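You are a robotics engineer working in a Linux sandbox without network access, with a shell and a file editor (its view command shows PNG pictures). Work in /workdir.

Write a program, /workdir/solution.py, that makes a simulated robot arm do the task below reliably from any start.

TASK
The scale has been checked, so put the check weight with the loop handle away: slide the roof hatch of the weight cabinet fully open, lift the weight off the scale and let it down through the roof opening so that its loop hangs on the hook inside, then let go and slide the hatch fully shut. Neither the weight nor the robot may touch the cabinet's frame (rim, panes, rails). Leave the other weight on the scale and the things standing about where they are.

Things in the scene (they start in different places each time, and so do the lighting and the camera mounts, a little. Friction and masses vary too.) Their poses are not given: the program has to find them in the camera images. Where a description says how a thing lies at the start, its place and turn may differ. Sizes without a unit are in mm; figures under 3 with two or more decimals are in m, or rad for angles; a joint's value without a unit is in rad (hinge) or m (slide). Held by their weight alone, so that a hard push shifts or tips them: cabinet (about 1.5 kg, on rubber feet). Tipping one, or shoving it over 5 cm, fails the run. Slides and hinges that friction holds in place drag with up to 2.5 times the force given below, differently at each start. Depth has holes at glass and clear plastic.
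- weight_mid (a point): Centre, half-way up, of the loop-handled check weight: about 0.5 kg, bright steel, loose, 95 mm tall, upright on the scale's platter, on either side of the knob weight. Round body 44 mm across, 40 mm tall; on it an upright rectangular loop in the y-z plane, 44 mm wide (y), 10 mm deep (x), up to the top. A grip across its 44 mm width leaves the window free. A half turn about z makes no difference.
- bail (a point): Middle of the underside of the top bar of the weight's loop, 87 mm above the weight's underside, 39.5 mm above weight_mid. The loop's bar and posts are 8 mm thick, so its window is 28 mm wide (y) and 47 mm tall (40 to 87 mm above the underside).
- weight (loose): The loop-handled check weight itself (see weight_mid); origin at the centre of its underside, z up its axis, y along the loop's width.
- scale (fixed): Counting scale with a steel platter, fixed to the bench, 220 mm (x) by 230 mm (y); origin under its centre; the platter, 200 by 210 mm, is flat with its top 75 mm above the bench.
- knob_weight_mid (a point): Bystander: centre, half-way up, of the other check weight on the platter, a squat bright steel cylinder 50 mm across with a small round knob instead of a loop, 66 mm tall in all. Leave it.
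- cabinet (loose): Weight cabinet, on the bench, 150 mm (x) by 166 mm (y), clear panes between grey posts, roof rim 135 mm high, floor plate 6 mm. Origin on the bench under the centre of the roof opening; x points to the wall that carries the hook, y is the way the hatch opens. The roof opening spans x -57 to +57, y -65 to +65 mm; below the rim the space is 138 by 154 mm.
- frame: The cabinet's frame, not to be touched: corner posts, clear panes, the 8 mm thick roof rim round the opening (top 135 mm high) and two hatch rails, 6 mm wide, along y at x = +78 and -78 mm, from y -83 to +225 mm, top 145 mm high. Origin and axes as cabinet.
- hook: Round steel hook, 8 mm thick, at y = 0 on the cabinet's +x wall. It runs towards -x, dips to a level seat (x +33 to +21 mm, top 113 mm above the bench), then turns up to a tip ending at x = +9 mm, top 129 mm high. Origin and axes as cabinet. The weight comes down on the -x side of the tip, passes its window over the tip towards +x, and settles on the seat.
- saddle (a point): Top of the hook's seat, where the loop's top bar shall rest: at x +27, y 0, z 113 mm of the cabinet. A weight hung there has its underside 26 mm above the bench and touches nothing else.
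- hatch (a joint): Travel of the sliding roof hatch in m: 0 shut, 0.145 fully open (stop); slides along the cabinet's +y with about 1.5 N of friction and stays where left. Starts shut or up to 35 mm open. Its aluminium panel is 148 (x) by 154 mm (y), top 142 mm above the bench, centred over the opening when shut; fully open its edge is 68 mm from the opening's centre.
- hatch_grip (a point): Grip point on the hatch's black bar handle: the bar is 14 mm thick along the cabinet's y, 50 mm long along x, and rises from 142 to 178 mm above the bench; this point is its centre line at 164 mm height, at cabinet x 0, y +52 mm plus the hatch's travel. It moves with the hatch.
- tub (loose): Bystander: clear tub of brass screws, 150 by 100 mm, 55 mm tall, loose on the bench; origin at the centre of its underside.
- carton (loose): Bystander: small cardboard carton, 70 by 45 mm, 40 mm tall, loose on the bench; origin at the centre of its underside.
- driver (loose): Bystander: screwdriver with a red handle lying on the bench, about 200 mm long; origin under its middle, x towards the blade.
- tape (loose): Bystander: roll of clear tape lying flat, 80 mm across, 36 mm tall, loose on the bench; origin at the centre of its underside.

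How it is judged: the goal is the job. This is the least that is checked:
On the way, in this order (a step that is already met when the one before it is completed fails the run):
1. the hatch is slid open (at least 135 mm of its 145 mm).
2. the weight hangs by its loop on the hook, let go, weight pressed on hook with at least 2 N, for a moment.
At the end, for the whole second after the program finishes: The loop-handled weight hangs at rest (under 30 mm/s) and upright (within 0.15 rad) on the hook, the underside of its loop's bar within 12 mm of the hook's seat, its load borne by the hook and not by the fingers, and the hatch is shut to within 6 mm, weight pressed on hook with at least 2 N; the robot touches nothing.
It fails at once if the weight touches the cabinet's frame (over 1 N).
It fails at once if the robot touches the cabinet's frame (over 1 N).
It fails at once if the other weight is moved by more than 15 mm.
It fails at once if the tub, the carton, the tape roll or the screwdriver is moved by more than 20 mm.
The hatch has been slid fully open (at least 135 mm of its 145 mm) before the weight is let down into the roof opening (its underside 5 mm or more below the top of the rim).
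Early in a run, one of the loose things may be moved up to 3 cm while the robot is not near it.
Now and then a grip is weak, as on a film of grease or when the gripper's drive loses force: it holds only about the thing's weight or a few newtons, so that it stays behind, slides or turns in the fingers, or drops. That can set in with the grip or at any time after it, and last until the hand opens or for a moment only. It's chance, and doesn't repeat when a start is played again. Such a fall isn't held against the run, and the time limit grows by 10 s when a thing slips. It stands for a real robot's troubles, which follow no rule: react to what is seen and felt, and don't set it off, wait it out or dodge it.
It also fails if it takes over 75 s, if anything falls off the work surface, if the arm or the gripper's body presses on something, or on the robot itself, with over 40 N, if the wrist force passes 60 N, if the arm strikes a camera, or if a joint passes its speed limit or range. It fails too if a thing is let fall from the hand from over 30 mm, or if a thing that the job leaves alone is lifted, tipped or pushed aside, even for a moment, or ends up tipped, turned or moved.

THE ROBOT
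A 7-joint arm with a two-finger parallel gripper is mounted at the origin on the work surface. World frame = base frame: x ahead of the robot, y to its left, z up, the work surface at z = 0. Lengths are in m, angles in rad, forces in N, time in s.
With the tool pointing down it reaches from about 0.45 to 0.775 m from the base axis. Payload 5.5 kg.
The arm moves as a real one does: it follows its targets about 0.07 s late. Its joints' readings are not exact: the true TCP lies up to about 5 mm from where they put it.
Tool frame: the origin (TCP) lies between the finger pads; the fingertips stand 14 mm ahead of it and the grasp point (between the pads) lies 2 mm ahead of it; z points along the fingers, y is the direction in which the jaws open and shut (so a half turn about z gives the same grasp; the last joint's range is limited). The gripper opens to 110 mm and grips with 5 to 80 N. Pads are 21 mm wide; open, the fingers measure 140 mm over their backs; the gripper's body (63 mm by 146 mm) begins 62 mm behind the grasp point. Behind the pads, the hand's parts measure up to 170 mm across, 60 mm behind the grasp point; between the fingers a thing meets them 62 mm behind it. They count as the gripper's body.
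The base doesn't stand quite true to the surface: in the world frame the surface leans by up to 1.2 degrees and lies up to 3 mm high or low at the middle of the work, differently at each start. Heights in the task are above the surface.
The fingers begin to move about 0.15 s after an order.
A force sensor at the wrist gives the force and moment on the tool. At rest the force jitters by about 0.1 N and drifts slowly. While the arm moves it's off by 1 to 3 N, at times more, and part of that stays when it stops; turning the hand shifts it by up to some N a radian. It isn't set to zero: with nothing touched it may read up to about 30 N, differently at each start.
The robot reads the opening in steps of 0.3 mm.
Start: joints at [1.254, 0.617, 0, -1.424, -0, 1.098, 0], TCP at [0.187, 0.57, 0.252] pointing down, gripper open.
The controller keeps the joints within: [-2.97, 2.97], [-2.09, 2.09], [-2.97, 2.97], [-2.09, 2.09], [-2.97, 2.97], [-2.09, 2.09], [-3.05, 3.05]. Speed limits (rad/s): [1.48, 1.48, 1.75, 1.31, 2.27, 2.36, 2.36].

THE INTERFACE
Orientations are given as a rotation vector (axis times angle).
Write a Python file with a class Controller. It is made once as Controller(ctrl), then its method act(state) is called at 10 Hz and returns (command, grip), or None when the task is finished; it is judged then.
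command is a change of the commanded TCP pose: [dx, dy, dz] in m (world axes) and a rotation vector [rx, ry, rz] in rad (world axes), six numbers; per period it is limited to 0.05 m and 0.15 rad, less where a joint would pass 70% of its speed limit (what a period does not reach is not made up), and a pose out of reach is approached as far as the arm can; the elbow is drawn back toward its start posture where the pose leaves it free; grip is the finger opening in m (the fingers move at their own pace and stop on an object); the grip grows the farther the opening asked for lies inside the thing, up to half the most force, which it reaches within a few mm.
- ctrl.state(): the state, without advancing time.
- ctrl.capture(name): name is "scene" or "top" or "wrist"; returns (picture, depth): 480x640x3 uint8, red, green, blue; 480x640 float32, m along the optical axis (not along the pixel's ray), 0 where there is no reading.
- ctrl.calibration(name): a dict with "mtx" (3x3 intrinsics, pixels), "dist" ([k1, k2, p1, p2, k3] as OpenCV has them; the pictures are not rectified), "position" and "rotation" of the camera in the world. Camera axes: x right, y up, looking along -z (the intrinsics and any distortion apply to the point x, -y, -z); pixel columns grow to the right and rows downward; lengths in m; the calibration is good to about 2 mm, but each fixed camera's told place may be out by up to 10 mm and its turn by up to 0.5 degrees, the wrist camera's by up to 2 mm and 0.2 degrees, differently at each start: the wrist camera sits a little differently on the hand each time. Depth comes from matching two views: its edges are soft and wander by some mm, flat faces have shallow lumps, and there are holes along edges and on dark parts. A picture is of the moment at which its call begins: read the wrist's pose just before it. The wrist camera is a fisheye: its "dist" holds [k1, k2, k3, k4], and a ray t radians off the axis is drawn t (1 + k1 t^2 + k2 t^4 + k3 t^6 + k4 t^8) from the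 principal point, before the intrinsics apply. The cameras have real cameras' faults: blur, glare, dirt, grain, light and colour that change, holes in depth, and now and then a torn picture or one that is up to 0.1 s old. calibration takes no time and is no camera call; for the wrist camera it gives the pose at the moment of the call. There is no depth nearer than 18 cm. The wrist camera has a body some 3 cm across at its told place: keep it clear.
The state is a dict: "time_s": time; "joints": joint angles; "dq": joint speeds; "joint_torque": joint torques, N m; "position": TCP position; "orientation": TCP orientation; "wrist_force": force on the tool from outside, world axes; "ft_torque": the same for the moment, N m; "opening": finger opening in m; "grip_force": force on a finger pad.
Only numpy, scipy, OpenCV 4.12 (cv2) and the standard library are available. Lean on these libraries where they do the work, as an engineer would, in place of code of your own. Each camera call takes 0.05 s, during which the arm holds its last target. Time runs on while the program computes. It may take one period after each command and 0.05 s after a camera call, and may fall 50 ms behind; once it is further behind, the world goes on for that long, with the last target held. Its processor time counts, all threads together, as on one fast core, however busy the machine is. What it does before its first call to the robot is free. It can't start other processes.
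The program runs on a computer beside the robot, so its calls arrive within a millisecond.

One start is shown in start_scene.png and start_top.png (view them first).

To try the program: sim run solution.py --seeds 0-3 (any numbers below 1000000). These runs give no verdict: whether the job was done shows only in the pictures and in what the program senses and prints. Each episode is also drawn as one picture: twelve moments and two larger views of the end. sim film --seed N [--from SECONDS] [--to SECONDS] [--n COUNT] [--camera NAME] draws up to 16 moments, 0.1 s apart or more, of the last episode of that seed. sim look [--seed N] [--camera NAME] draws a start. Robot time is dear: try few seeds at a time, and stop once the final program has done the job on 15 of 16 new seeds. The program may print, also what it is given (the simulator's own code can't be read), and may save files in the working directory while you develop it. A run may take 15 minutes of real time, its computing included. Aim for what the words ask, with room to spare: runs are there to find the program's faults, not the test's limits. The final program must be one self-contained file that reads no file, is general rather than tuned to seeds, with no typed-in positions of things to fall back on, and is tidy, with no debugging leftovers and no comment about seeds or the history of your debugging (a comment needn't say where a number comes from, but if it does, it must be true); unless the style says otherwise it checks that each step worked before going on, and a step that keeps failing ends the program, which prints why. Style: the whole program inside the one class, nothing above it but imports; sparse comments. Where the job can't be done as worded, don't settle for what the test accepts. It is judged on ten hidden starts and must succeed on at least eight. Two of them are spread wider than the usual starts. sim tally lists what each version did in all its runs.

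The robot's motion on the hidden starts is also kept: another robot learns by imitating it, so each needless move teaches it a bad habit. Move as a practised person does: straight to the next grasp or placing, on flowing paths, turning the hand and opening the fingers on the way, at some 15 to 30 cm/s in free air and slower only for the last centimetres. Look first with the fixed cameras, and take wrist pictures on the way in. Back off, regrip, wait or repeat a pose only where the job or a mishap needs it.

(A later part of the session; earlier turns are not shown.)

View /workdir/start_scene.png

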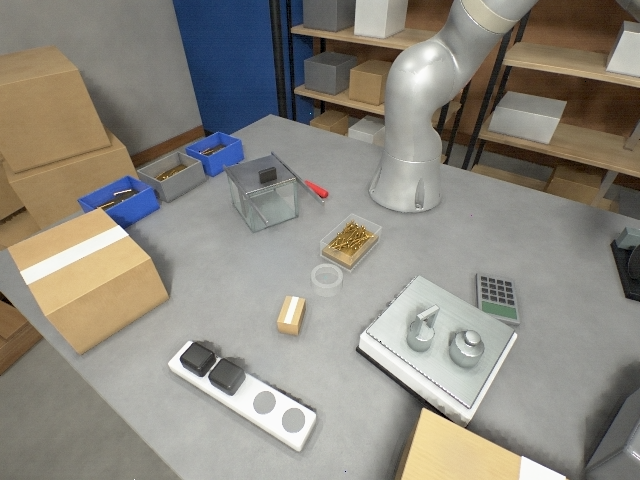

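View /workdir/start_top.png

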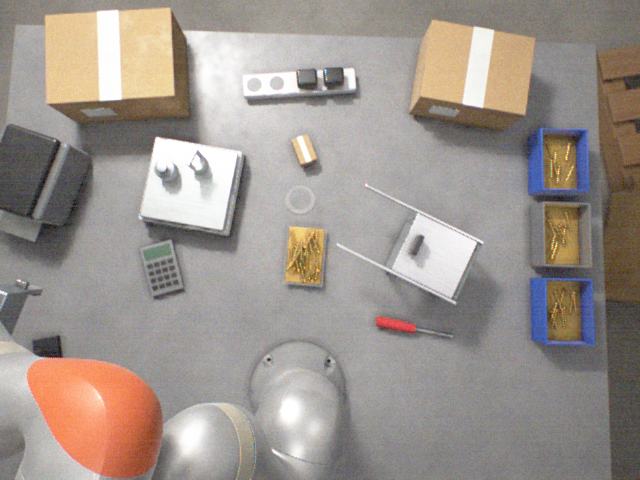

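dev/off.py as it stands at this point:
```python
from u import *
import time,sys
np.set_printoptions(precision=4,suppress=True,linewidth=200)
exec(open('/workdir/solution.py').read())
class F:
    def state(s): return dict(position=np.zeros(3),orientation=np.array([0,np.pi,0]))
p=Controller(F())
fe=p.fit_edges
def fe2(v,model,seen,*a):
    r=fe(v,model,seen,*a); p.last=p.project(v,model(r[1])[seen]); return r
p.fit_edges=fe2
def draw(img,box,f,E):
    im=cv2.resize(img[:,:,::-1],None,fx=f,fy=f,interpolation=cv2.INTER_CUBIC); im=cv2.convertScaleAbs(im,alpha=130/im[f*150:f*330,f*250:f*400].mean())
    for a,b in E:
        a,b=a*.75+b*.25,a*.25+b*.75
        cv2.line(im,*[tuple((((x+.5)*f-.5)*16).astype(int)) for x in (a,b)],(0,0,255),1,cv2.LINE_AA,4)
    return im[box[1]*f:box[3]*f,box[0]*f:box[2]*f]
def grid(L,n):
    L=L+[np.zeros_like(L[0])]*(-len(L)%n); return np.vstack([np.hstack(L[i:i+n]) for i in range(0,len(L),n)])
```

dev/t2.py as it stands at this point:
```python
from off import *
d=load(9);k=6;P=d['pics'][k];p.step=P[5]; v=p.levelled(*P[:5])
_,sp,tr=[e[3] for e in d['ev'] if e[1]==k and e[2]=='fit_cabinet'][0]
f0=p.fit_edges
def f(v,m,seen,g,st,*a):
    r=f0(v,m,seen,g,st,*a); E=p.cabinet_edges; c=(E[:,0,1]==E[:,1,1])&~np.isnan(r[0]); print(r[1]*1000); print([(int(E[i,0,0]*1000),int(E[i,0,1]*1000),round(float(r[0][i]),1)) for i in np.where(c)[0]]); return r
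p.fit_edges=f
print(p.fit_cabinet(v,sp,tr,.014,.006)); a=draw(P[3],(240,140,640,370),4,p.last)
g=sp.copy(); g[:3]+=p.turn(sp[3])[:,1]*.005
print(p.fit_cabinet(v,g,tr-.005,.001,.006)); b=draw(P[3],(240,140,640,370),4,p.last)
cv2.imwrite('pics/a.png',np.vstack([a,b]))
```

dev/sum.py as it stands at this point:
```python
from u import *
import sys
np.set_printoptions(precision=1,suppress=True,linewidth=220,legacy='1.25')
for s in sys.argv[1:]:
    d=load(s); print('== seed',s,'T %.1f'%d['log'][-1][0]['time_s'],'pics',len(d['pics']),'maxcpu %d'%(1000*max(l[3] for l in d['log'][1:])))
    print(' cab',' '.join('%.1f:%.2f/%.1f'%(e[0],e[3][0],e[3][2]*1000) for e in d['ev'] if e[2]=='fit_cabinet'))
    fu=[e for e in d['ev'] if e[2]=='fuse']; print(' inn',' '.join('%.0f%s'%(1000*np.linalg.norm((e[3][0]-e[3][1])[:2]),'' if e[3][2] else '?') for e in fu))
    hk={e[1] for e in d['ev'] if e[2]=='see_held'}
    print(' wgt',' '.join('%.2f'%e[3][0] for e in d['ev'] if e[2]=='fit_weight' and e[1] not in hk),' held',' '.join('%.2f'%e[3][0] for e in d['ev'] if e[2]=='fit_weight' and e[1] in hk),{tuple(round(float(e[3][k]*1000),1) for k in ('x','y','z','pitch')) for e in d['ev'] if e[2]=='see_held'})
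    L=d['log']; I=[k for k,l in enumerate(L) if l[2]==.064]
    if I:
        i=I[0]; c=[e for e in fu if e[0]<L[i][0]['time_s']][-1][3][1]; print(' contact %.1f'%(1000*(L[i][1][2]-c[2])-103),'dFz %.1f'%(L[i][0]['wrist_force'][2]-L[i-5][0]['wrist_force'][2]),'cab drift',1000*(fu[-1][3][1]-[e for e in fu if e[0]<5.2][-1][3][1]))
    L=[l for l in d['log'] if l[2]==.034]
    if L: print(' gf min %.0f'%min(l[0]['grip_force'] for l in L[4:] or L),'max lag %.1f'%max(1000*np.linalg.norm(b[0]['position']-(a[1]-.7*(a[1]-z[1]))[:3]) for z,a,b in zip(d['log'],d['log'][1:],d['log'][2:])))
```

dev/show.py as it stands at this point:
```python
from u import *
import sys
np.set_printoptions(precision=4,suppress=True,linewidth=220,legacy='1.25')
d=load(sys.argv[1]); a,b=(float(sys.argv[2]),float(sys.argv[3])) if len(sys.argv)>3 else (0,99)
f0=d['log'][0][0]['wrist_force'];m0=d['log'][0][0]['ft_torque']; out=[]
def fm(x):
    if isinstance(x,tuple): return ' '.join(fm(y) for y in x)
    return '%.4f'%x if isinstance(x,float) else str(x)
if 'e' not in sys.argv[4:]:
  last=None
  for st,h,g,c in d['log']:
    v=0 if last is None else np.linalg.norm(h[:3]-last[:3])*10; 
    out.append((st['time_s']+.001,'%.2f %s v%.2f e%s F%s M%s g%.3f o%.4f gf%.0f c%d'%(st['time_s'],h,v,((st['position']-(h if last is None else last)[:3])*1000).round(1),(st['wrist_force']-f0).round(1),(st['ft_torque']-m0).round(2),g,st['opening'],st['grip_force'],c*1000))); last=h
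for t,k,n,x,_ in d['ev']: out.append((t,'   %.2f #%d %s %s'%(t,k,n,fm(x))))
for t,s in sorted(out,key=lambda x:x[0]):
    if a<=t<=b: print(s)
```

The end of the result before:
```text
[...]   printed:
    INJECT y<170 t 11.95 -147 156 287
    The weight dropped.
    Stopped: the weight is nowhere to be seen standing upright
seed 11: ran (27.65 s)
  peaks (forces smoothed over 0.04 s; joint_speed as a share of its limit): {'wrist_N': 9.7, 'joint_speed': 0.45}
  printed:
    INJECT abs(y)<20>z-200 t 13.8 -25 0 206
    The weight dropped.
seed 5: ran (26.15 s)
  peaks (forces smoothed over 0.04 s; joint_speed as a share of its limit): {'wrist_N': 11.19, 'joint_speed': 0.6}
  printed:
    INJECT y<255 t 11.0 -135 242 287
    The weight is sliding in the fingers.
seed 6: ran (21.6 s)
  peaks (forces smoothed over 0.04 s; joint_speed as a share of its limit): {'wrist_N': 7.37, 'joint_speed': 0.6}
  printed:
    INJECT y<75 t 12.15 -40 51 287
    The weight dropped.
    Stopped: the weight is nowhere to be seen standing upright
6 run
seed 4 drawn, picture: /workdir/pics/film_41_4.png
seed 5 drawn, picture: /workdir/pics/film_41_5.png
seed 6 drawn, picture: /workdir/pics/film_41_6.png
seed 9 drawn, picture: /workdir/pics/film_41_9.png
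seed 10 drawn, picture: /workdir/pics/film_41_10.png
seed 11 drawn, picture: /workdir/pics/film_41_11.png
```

```bash
cd /workdir; cat > dev/t2.py <<'E'
from off import *
R=[]
for s in sys.argv[1:]:
    d=load(s); k=[e[1] for e in d['ev'] if e[2]=='find_standing']; print(s,[(e[0],e[3]) for e in d['ev'] if e[2]=='find_standing'][:3])
    P=d['pics'][k[0]]
    R.append(np.hstack([cv2.resize(x[100:380,140:500],None,fx=1.6,fy=1.6) for x in (cv2.convertScaleAbs(P[3][:,:,::-1],alpha=110/P[3].mean()),col(cloud(P[2],P[4],True)[...,2],0,.25),d['pics'][-1][3][50:,:,::-1])]))
cv2.imwrite('pics/a.png',np.vstack(R))
E
python3 dev/t2.py 9 10 6 11; python3 dev/sum.py 4 5 11
```

View /workdir/pics/a.png

```text
9 [(12.95, None), (13.2, None), (14.85, None)]
10 [(13.35, None), (13.6, None), (15.45, None)]
6 [(13.6, None), (13.85, None), (16.3, None)]
11 [(15.8, array([ 0.4004, -0.2883,  0.0057, -0.0438]))]
== seed 4 T 24.6 pics 29 maxcpu 136
 cab 3.0:0.33/33.8 3.4:0.71/32.6 3.6:0.63/32.6 4.3:0.54/32.5 4.8:0.30/32.6 6.0:0.62/144.9 16.2:0.56/143.5 16.4:0.65/144.7 16.6:0.69/143.4 21.1:0.47/143.3 22.4:0.63/144.7 23.8:0.50/-2.4
 inn 0? 1 0 0 0 0? 0 0 0? 0 1 1 1 0 0 3 0 0
 wgt 0.08 0.27 0.35 0.46 0.41 0.50 0.44 0.47  held 0.44 0.50 0.56 0.75 0.71 0.69 0.49 0.48 {(-0.0, 0.7, -0.0, 0.0), (-0.7, 0.5, -0.0, 0.0)}
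 contact -0.6 dFz 15.3 cab drift [-1.1  1.5 -0.2 -1.3]
 gf min 0 max lag 1.7
== seed 5 T 24.8 pics 31 maxcpu 257
 cab 3.0:0.45/18.5 3.2:0.35/16.9 3.5:0.77/16.6 4.1:0.70/17.4 4.2:0.65/17.8 5.2:0.71/17.1 6.5:0.59/144.0 12.3:0.72/144.1 16.2:0.63/142.3 16.5:0.71/143.3 16.6:0.72/143.2 21.2:0.53/142.8 22.6:0.58/144.6 23.9:0.64/0.4
 inn 1? 1 0 0? 0 0 0 1? 1 0 1 1 0? 1 0 0 2 1 0 3 1 0
 wgt 0.48 0.63 0.59 0.62 0.45 0.52 0.61 0.68  held 0.42 0.47 0.58 0.64 0.55 0.55 0.56 0.46 0.43 0.39 {(1.1, 0.1, -0.0, 0.0), (2.4, -0.3, -0.0, 0.0)}
 contact -1.2 dFz 10.7 cab drift [ 0.1 -0.7  0.1 -0.5]
 gf min 0 max lag 2.0
== seed 11 T 26.2 pics 29 maxcpu 161
 cab 3.2:0.58/20.9 3.6:0.63/18.5 3.9:0.58/18.0 4.5:0.69/18.1 5.2:0.61/17.2 6.4:0.59/144.3 13.2:0.32/144.2 13.4:0.62/144.1 13.7:0.63/144.2 15.8:0.73/144.5 22.8:0.55/143.5 24.1:0.59/144.1 25.4:0.60/-1.0
 inn 3? 0 0 0 0 1 2? 1 0 0 3 1 0 0 0? 0 0 0 4 1 0
 wgt 0.38 0.28 0.44 0.47 0.80 0.75 0.63 0.74  held 0.53 0.54 0.52 0.59 0.60 0.46 0.55 0.57 {(0.0, 0.0, -15.0, 0.0), (-0.2, 0.2, -0.0, 0.0)}
 contact 9.7 dFz 3.3 cab drift [-0.6  0.9  0.  -1.6]
 gf min 0 max lag 1.9
```

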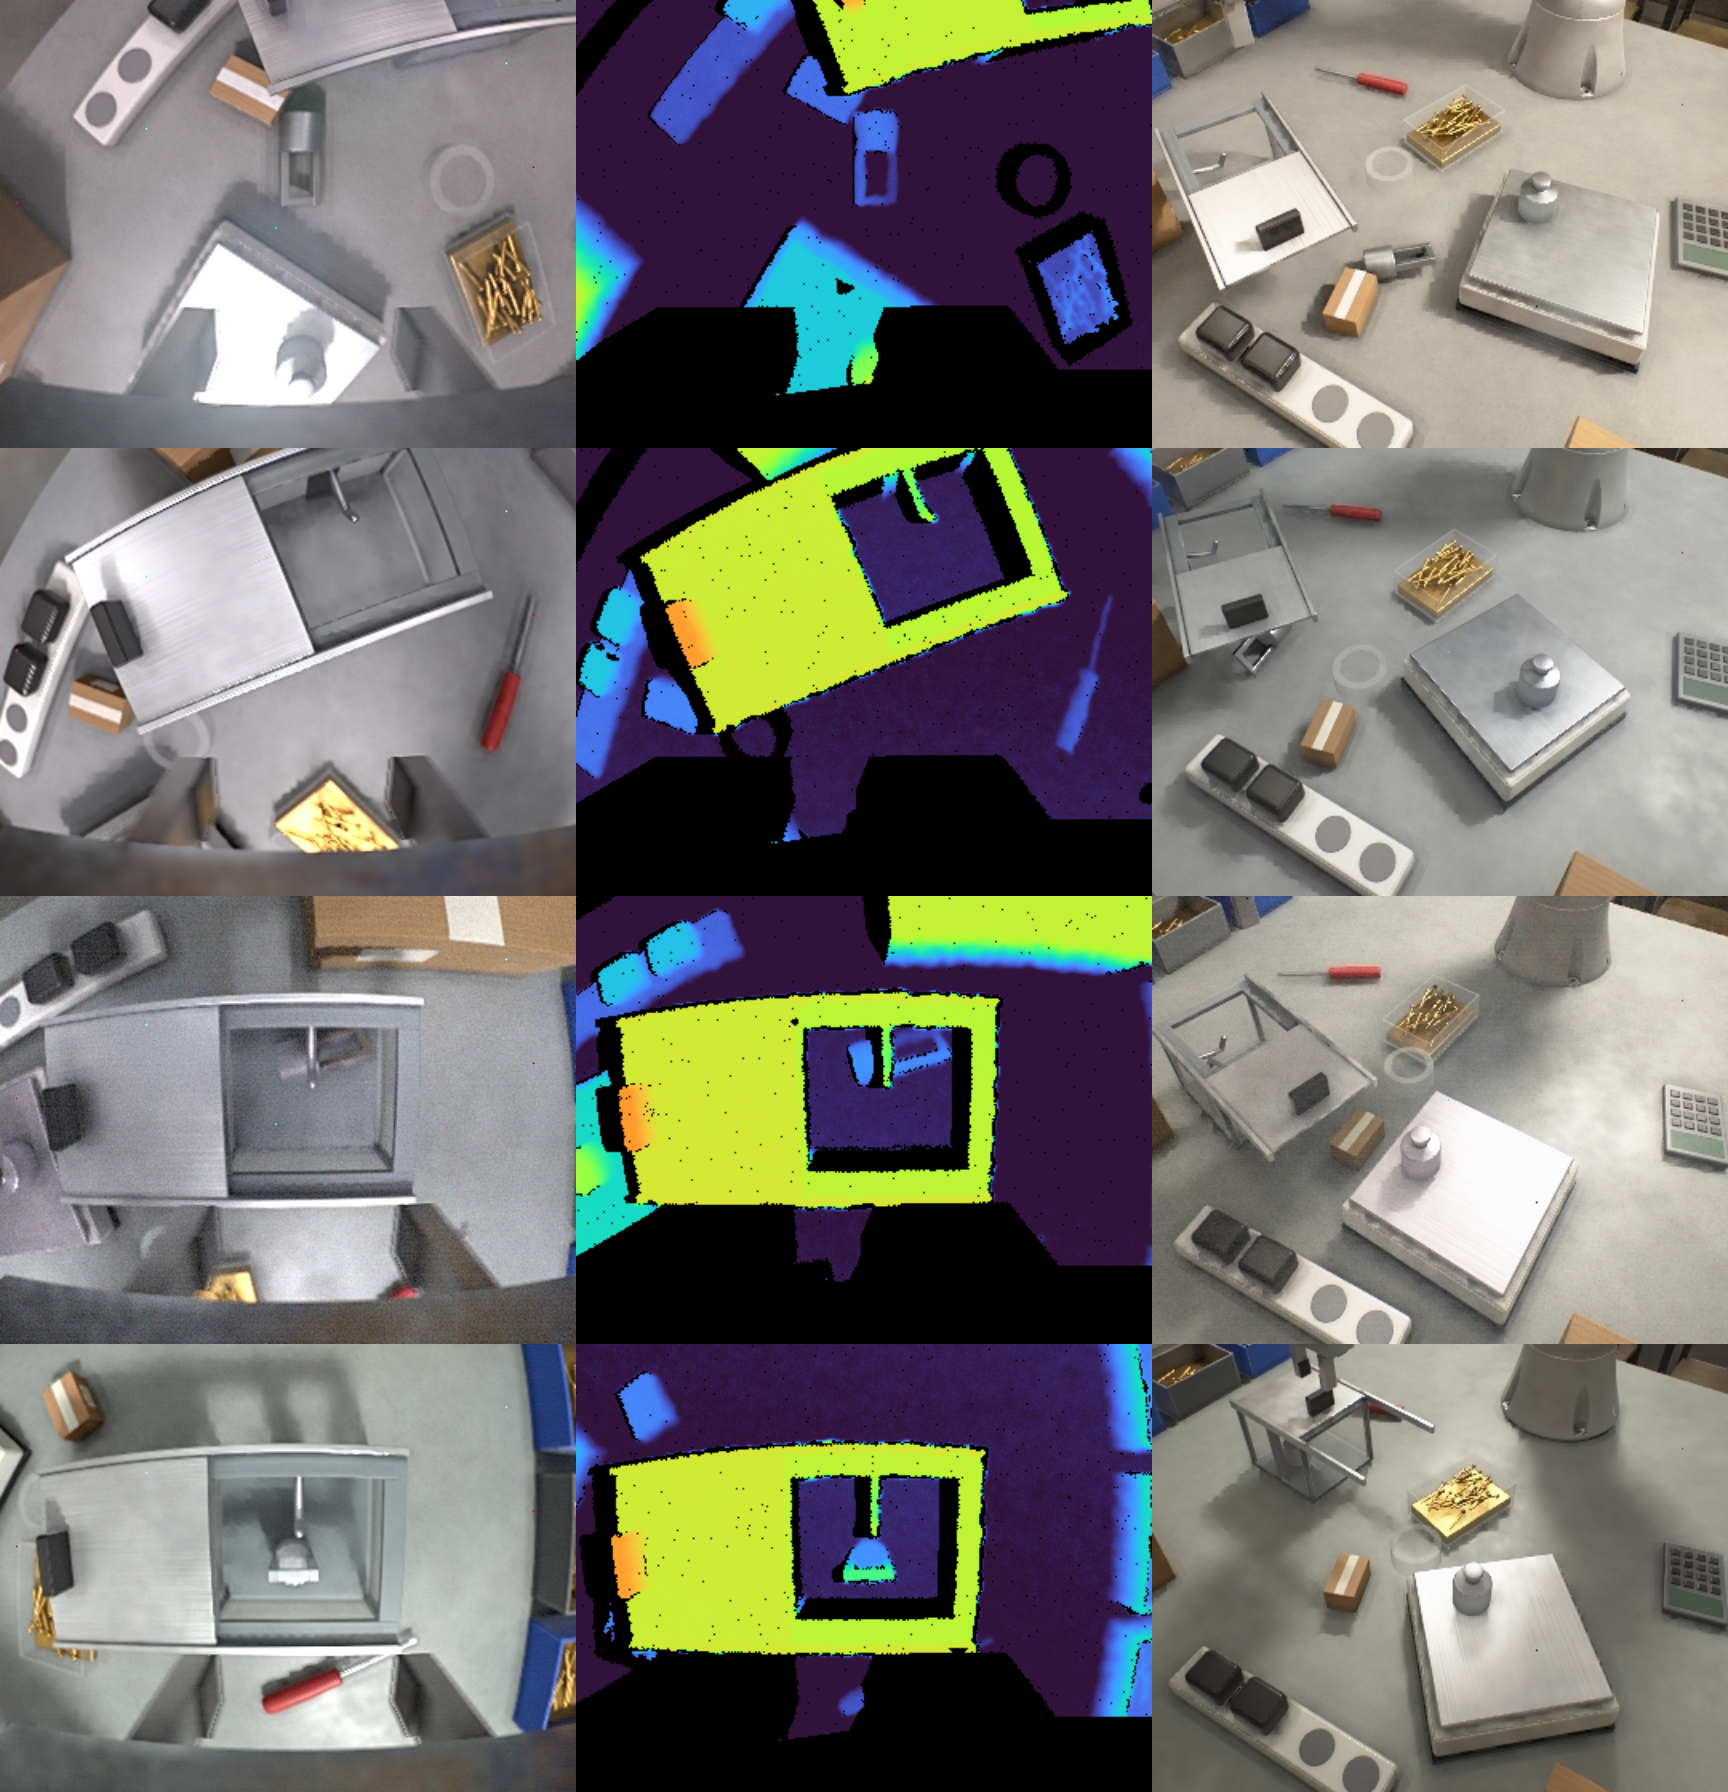

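```bash
cd /workdir; python3 dev/show.py 11 15.7 21.9 | cut -c1-180; python3 dev/show.py 4 9.8 11.5 | cut -c1-180
```

```text
15.70 [ 0.397  -0.2924  0.3103 -0.0665] v0.00 e[ 0. -0.  0.] F[0.2 0.1 0.4] M[-0.04 -0.06  0.02] g0.110 o0.0600 gf0 c0
   15.80 #16 find_standing [ 0.4004 -0.2883  0.0057 -0.0438]
   15.80 #16 fit_cabinet 0.7261 [ 0.4252 -0.2957  0.     -0.0645] 0.1445
   15.80 #16 fuse [ 0.4252 -0.2956  0.0006 -0.0645] [ 0.425  -0.2958  0.0006 -0.0654] True
15.80 [ 0.397  -0.2919  0.3073 -0.0645] v0.03 e[0. 0. 0.] F[0.3 0.2 0.2] M[-0.04 -0.05  0.02] g0.110 o0.0691 gf0 c161
   15.95 #17 fit_weight 0.8044 [ 0.3985 -0.2901  0.0061 -0.0532] 0.0000
   15.95 #17 fuse [ 0.3984 -0.29    0.006  -0.0532] [ 0.3984 -0.29    0.006  -0.0528] False
15.95 [ 0.3967 -0.2908  0.2989 -0.0609] v0.09 e[ 0.  -0.4  1.9] F[0.7 0.2 0.6] M[-0.05 -0.06  0.02] g0.060 o0.1069 gf0 c64
16.10 [ 0.396  -0.2892  0.2857 -0.0559] v0.13 e[ 0.3 -0.8  5.4] F[0.4 0.6 0.9] M[-0.06 -0.07  0.01] g0.060 o0.1099 gf0 c0
   16.20 #18 fit_weight 0.7547 [ 0.3994 -0.2897  0.0073 -0.0498] 0.0000
   16.20 #18 fuse [ 0.3992 -0.2895  0.0058 -0.0498] [ 0.3989 -0.2897  0.0059 -0.0511] True
16.20 [ 0.3958 -0.2881  0.2747 -0.0522] v0.11 e[ 0.6 -1.1  8.7] F[-0.3  0.1  1.4] M[-0.05 -0.06  0.02] g0.060 o0.1007 gf0 c69
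16.35 [ 0.396  -0.288   0.2598 -0.0513] v0.15 e[ 0.2 -0.7  7. ] F[ 0.7 -0.5  2.2] M[-0.06 -0.06  0.02] g0.060 o0.0629 gf0 c0
16.45 [ 0.3962 -0.2881  0.2395 -0.0511] v0.20 e[ 0.1 -0.2  9.8] F[-0.4  1.   0.5] M[-0.03 -0.05  0.02] g0.060 o0.0603 gf0 c0
   16.55 #19 fit_weight 0.6272 [ 0.3996 -0.2899  0.0082 -0.053 ] 0.0000
   16.55 #19 fuse [ 0.3995 -0.2899  0.0056 -0.053 ] [ 0.3992 -0.2898  0.006  -0.0521] True
16.55 [ 0.3966 -0.2883  0.2199 -0.0517] v0.20 e[ 0.1 -0.1 13.3] F[ 0.5 -0.6  1.1] M[-0.05 -0.07  0.02] g0.060 o0.0600 gf0 c69
   16.70 #20 fit_weight 0.7410 [ 0.3992 -0.2898  0.0081 -0.0447] 0.0000
   16.70 #20 fuse [ 0.3992 -0.2897  0.0055 -0.0447] [ 0.3992 -0.2897  0.006  -0.0483] True
16.70 [ 0.3969 -0.2884  0.2028 -0.0497] v0.17 e[-0.1 -0.  12.4] F[-0.4  0.2  3.4] M[-0.06 -0.07  0.01] g0.060 o0.0600 gf0 c85
16.85 [ 0.3971 -0.2885  0.1876 -0.0489] v0.15 e[-0.  -0.  10.8] F[0.1 0.2 2.6] M[-0.06 -0.07  0.01] g0.060 o0.0600 gf0 c3
16.95 [ 0.3973 -0.2886  0.1739 -0.0486] v0.14 e[-0.   0.  10.2] F[-0.4  0.3 -0.4] M[-0.04 -0.05  0.03] g0.060 o0.0600 gf0 c2
17.05 [ 0.3974 -0.2887  0.1614 -0.0484] v0.12 e[-0.1  0.1  9.1] F[-0.5 -0.3  0. ] M[-0.04 -0.05  0.02] g0.060 o0.0600 gf0 c1
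17.15 [ 0.3975 -0.2888  0.1501 -0.0484] v0.11 e[-0.1  0.1  8.3] F[ 0.3 -0.6  0.1] M[-0.04 -0.05  0.03] g0.060 o0.0600 gf0 c2
17.25 [ 0.3977 -0.2888  0.1396 -0.0484] v0.10 e[-0.1  0.   7.5] F[-0.5 -0.3 -0.1] M[-0.04 -0.05  0.01] g0.060 o0.0600 gf0 c3
17.35 [ 0.3978 -0.2889  0.1301 -0.0484] v0.10 e[-0.1  0.1  6.9] F[-0.1  0.1  0.2] M[-0.04 -0.06  0.02] g0.060 o0.0600 gf0 c0
17.45 [ 0.3979 -0.289   0.1212 -0.0483] v0.09 e[-0.1  0.1  6.3] F[-0.4 -0.6  0.1] M[-0.04 -0.05  0.03] g0.060 o0.0600 gf0 c2
17.55 [ 0.398  -0.289   0.1131 -0.0483] v0.08 e[-0.1  0.   5.8] F[0.6 0.1 0.1] M[-0.04 -0.05  0.02] g0.060 o0.0600 gf0 c3
17.65 [ 0.398  -0.2891  0.1056 -0.0483] v0.08 e[-0.1  0.   5.4] F[ 0.2  0.1 -0.1] M[-0.04 -0.05  0.01] g0.060 o0.0600 gf0 c4
17.75 [ 0.3981 -0.2891  0.0998 -0.0483] v0.06 e[-0.   0.   5.1] F[ 0.2 -0.2  1. ] M[-0.05 -0.05  0.01] g0.060 o0.0600 gf0 c1
17.85 [ 0.3981 -0.2891  0.0982 -0.0483] v0.02 e[-0.1  0.1  3.9] F[-0.6 -0.2  0.3] M[-0.04 -0.05  0.02] g0.060 o0.0600 gf0 c3
17.95 [ 0.3981 -0.2891  0.0979 -0.0483] v0.00 e[-0.1  0.1  1.1] F[-0.4  0.1 -0.2] M[-0.04 -0.04  0.01] g0.060 o0.0600 gf0 c2
18.05 [ 0.3981 -0.2891  0.0979 -0.0483] v0.00 e[-0.   0.   0.2] F[-0.  -0.2  0. ] M[-0.04 -0.05  0.02] g0.034 o0.0600 gf0 c0
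18.15 [ 0.3981 -0.2891  0.0979 -0.0483] v0.00 e[-0.  0.  0.] F[-0.  -0.2 -0.1] M[-0.04 -0.05  0.02] g0.034 o0.0600 gf0 c0
18.25 [ 0.3981 -0.2891  0.0979 -0.0483] v0.00 e[0. 0. 0.] F[ 0.1  0.1 -0.1] M[-0.04 -0.05  0.02] g0.034 o0.0509 gf0 c0
   18.35 #21 fit_weight 0.4581 [ 0.3972 -0.2881  0.0004 -0.0481] 0.0000
   18.35 #21 see_held {'x': 0.0, 'y': 0.0, 'z': -0.015, 'pitch': 0.0, 'slid': 0.0, 'seen': 0.45811220583243245}
18.35 [ 0.3982 -0.2894  0.1007 -0.0497] v0.03 e[0. 0. 0.] F[ 0.2 -0.2  0.2] M[ 0.08 -0.07  0.01] g0.034 o0.0437 gf40 c45
18.50 [ 0.3986 -0.2919  0.1038 -0.0594] v0.04 e[-0.2  0.3 -1.8] F[ 0.   0.1 -6.1] M[-0.02 -0.01  0.02] g0.034 o0.0437 gf40 c0
18.60 [ 0.3988 -0.2932  0.1093 -0.0644] v0.06 e[-0.4  1.8 -2.2] F[-0.4  0.6 -5.4] M[-0.   -0.05  0.02] g0.034 o0.0437 gf40 c2
18.70 [ 0.3987 -0.2934  0.116  -0.0654] v0.07 e[-0.3  1.  -3.7] F[ 0.1 -0.2 -5.9] M[-0.06 -0.05  0.02] g0.034 o0.0437 gf40 c3
18.80 [ 0.3987 -0.2934  0.1233 -0.0654] v0.07 e[-0.1  0.3 -4.6] F[-0.3 -0.3 -5.7] M[-0.06 -0.06  0.02] g0.034 o0.0437 gf40 c2
18.90 [ 0.3986 -0.2933  0.1311 -0.0654] v0.08 e[-0.1  0.1 -5. ] F[ 0.1 -0.3 -4.9] M[-0.04 -0.06  0.02] g0.034 o0.0437 gf40 c1
19.00 [ 0.3985 -0.2933  0.139  -0.0654] v0.08 e[-0.   0.1 -5.3] F[-0.4 -0.1 -5.6] M[-0.03 -0.06  0.02] g0.034 o0.0437 gf40 c1
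19.10 [ 0.4007 -0.2934  0.1463 -0.0654] v0.08 e[-0.1  0.  -5.4] F[-0.3  0.  -5.7] M[-0.05 -0.05  0.03] g0.034 o0.0437 gf40 c0
   19.20 #22 fit_weight 0.5480 [ 0.399  -0.2934  0.048  -0.0654] 0.0322
   19.20 #22 see_held {'x': 0.0, 'y': 0.0, 'z': -0.015, 'pitch': 0.0, 'slid': 0.0, 'seen': 0.45811220583243245}
19.20 [ 0.4072 -0.2938  0.1484 -0.0654] v0.07 e[-1.5  0.2 -5. ] F[-0.5  0.4 -5. ] M[-0.05 -0.01  0.02] g0.034 o0.0437 gf40 c49
19.35 [ 0.4152 -0.2943  0.1484 -0.0654] v0.08 e[-4.2  0.3 -1.4] F[-2.  -0.1 -5.7] M[-0.03  0.09  0.01] g0.034 o0.0437 gf40 c0
19.45 [ 0.4232 -0.2948  0.1482 -0.0654] v0.08 e[-5.4  0.4 -0.1] F[-1.   0.1 -5.2] M[-0.05 -0.04  0.01] g0.034 o0.0437 gf40 c2
19.55 [ 0.4312 -0.2953  0.148  -0.0654] v0.08 e[-5.4  0.4 -0. ] F[-0.8 -0.3 -5.3] M[-0.04 -0.06  0.03] g0.034 o0.0437 gf40 c0
19.65 [ 0.4389 -0.2959  0.1477 -0.0654] v0.08 e[-5.4  0.4  0. ] F[ 0.3 -0.4 -5.3] M[-0.04 -0.05  0.02] g0.034 o0.0437 gf40 c0
19.75 [ 0.4461 -0.2963  0.1471 -0.0654] v0.07 e[-5.3  0.4  0.1] F[ 0.1 -0.2 -5.8] M[-0.04 -0.07  0.02] g0.034 o0.0437 gf40 c0
   19.85 #23 fit_weight 0.5743 [ 0.4429 -0.297   0.0557 -0.0653] 0.0103
   19.85 #23 see_held {'x': 0.0, 'y': 0.0, 'z': -0.015, 'pitch': 0.0, 'slid': 0.0, 'seen': 0.45811220583243245}
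19.85 [ 0.4501 -0.2966  0.1429 -0.0654] v0.06 e[-4.8  0.4  0.2] F[-0.1 -0.3 -5.9] M[-0.04 -0.06  0.02] g0.034 o0.0437 gf40 c40
20.00 [ 0.4504 -0.2967  0.137  -0.0654] v0.06 e[-2.6  0.2  2.5] F[-0.7  0.2 -4.9] M[-0.05 -0.02  0.02] g0.034 o0.0437 gf40 c2
20.10 [ 0.4505 -0.2967  0.1317 -0.0654] v0.05 e[-0.3  0.1  3.8] F[ 0.6 -0.2 -5.5] M[-0.05 -0.14  0.02] g0.034 o0.0437 gf40 c1
20.20 [ 0.4505 -0.2967  0.1273 -0.0654] v0.04 e[-0.2  0.1  3.4] F[ 0.4  0.1 -4.9] M[-0.04 -0.05  0.01] g0.034 o0.0437 gf40 c1
20.30 [ 0.4505 -0.2968  0.1239 -0.0654] v0.03 e[-0.2  0.1  2.7] F[-0.4  0.1 -5.4] M[-0.04 -0.05  0.01] g0.034 o0.0437 gf40 c0
20.40 [ 0.4506 -0.2968  0.1234 -0.0654] v0.00 e[-0.2  0.1  2.1] F[-0.1 -0.6 -5.2] M[-0.04 -0.04  0.02] g0.034 o0.0437 gf40 c1
20.50 [ 0.4506 -0.2968  0.1226 -0.0654] v0.01 e[-0.2  0.2  0.2] F[-0.6  0.1 -5.8] M[-0.04 -0.04  0.02] g0.034 o0.0437 gf40 c0
20.60 [ 0.4506 -0.2968  0.1218 -0.0654] v0.01 e[-0.1  0.1  0.3] F[-0.3 -0.2 -5. ] M[-0.04 -0.05  0.02] g0.034 o0.0437 gf40 c0
20.70 [ 0.4506 -0.2968  0.121  -0.0654] v0.01 e[-0.1  0.1  0.4] F[-0.2 -0.1 -5.1] M[-0.04 -0.09  0.02] g0.034 o0.0437 gf40 c0
20.80 [ 0.4506 -0.2968  0.1202 -0.0654] v0.01 e[-0.1  0.1  0.4] F[ 0.6  0.2 -4.2] M[-0.05 -0.24  0.02] g0.034 o0.0437 gf40 c0
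20.90 [ 0.4506 -0.2968  0.1194 -0.0654] v0.01 e[0.  0.1 0.4] F[ 1.3 -0.4 -3.6] M[-0.06 -0.45  0.02] g0.034 o0.0437 gf40 c0
21.00 [ 0.4506 -0.2968  0.1186 -0.0654] v0.01 e[0.2 0.  0.5] F[ 2.8 -0.1 -2.3] M[-0.07 -0.7   0.02] g0.034 o0.0437 gf40 c0
21.10 [ 0.4506 -0.2968  0.1186 -0.0654] v0.00 e[ 0.3 -0.   0.6] F[ 4.2  0.1 -1.7] M[-0.09 -0.99  0.02] g0.064 o0.0437 gf40 c0
21.20 [ 0.4506 -0.2968  0.1186 -0.0654] v0.00 e[ 0.4 -0.   0.1] F[ 5.4  0.1 -1.2] M[-0.1  -1.11  0.02] g0.064 o0.0437 gf40 c0
21.30 [ 0.4506 -0.2968  0.1217 -0.0654] v0.03 e[0.1 0.  0. ] F[-0.2  0.2  0.5] M[-0.05 -0.04  0.02] g0.064 o0.0525 gf0 c2
21.40 [ 0.4505 -0.2967  0.1302 -0.0654] v0.09 e[-0.   0.  -1.9] F[-0.3 -0.1 -0.2] M[-0.05 -0.06  0.02] g0.064 o0.0626 gf0 c0
21.50 [ 0.4503 -0.2966  0.1442 -0.0654] v0.14 e[-0.   0.1 -5.6] F[-0.  -0.2 -0.9] M[-0.05 -0.04  0.01] g0.064 o0.0639 gf0 c1
21.60 [ 0.4501 -0.2965  0.1635 -0.0654] v0.19 e[ 0.   0.  -9.2] F[-0.1 -0.5 -1.3] M[-0.04 -0.05  0.02] g0.064 o0.0639 gf0 c0
21.70 [ 0.4499 -0.2964  0.1832 -0.0654] v0.20 e[  0.1  -0.1 -12.7] F[-0.6  0.5 -0.8] M[-0.05 -0.06  0.03] g0.064 o0.0639 gf0 c1
21.80 [ 0.4497 -0.2963  0.1976 -0.0654] v0.14 e[  0.2  -0.1 -13.1] F[-0.6 -0.8  0.2] M[-0.04 -0.07  0.02] g0.064 o0.0639 gf0 c2
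9.80 [ 0.4064  0.1887  0.1775 -0.1269] v0.14 e[-0.3 -0.1 -5.7] F[ 0.7 -0.3 -5.5] M[ 0.03  0.01 -0.1 ] g0.034 o0.0437 gf40 c0
9.90 [ 0.4066  0.1887  0.1967 -0.1269] v0.19 e[-0.3 -0.1 -9.3] F[-1.1  0.3 -5.8] M[ 0.05  0.04 -0.09] g0.034 o0.0437 gf40 c0
10.00 [ 0.4068  0.1887  0.2174 -0.1269] v0.21 e[ -0.3  -0.1 -12.8] F[-0.2  0.  -5.6] M[ 0.04  0.04 -0.08] g0.034 o0.0437 gf40 c0
10.10 [ 0.4069  0.1886  0.2278 -0.1269] v0.10 e[ -0.1   0.  -13.8] F[-0.   1.1 -0.9] M[ 0.05  0.01 -0.09] g0.034 o0.0450 gf0 c0
10.20 [ 0.4069  0.1886  0.2248 -0.1269] v0.03 e[ 0.2  0.1 -7.1] F[0.8 1.8 1.8] M[ 0.05  0.01 -0.08] g0.034 o0.0453 gf0 c0
10.30 [ 0.4069  0.1886  0.2248 -0.1269] v0.00 e[0.3 0.1 1.8] F[0.1 0.6 1.8] M[ 0.03  0.03 -0.09] g0.060 o0.0391 gf0 c0
10.40 [ 0.4069  0.1886  0.2248 -0.1269] v0.00 e[0.  0.  0.2] F[-0.1  0.7 -0.3] M[ 0.01  0.04 -0.09] g0.060 o0.0346 gf0 c0
10.50 [ 0.4069  0.1886  0.2248 -0.1269] v0.00 e[-0. -0. -0.] F[-0.1  0.2  0. ] M[ 0.02  0.04 -0.09] g0.060 o0.0434 gf0 c0
10.60 [ 0.4069  0.1886  0.2278 -0.1269] v0.03 e[ 0. -0.  0.] F[0.2 0.3 0.1] M[ 0.03  0.03 -0.09] g0.060 o0.0580 gf0 c1
10.70 [ 0.407   0.1886  0.2363 -0.1269] v0.09 e[-0.1 -0.  -1.9] F[ 0.2  0.4 -0.5] M[ 0.04  0.03 -0.09] g0.060 o0.0597 gf0 c0
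10.80 [ 0.4071  0.1886  0.2504 -0.1269] v0.14 e[-0.1 -0.  -5.5] F[ 0.7  0.  -0.9] M[ 0.03  0.02 -0.09] g0.060 o0.0600 gf0 c0
10.90 [ 0.4073  0.1886  0.2694 -0.1269] v0.19 e[-0.2 -0.  -9.2] F[-0.4  0.8 -0.7] M[ 0.04  0.03 -0.08] g0.060 o0.0600 gf0 c0
11.00 [ 0.4075  0.1886  0.2881 -0.1269] v0.19 e[ -0.1  -0.  -12.6] F[ 0.8  1.4 -0.6] M[ 0.04  0.02 -0.08] g0.060 o0.0600 gf0 c0
11.10 [ 0.4077  0.1886  0.3015 -0.1269] v0.13 e[ -0.    0.1 -12.4] F[ 0.1  1.4 -0.2] M[ 0.05  0.02 -0.09] g0.060 o0.0600 gf0 c1
11.20 [ 0.4077  0.1886  0.3092 -0.1269] v0.08 e[ 0.1  0.1 -9. ] F[0.4 0.4 0.5] M[ 0.03  0.02 -0.09] g0.060 o0.0600 gf0 c1
11.30 [ 0.4078  0.1886  0.3111 -0.1269] v0.02 e[ 0.1  0.1 -5.2] F[0.1 0.7 0.7] M[ 0.05  0.02 -0.09] g0.060 o0.0600 gf0 c1
11.40 [ 0.4078  0.1886  0.3111 -0.1269] v0.00 e[ 0.1  0.1 -1.3] F[0.3 1.1 0.7] M[ 0.05  0.02 -0.09] g0.110 o0.0600 gf0 c0
```

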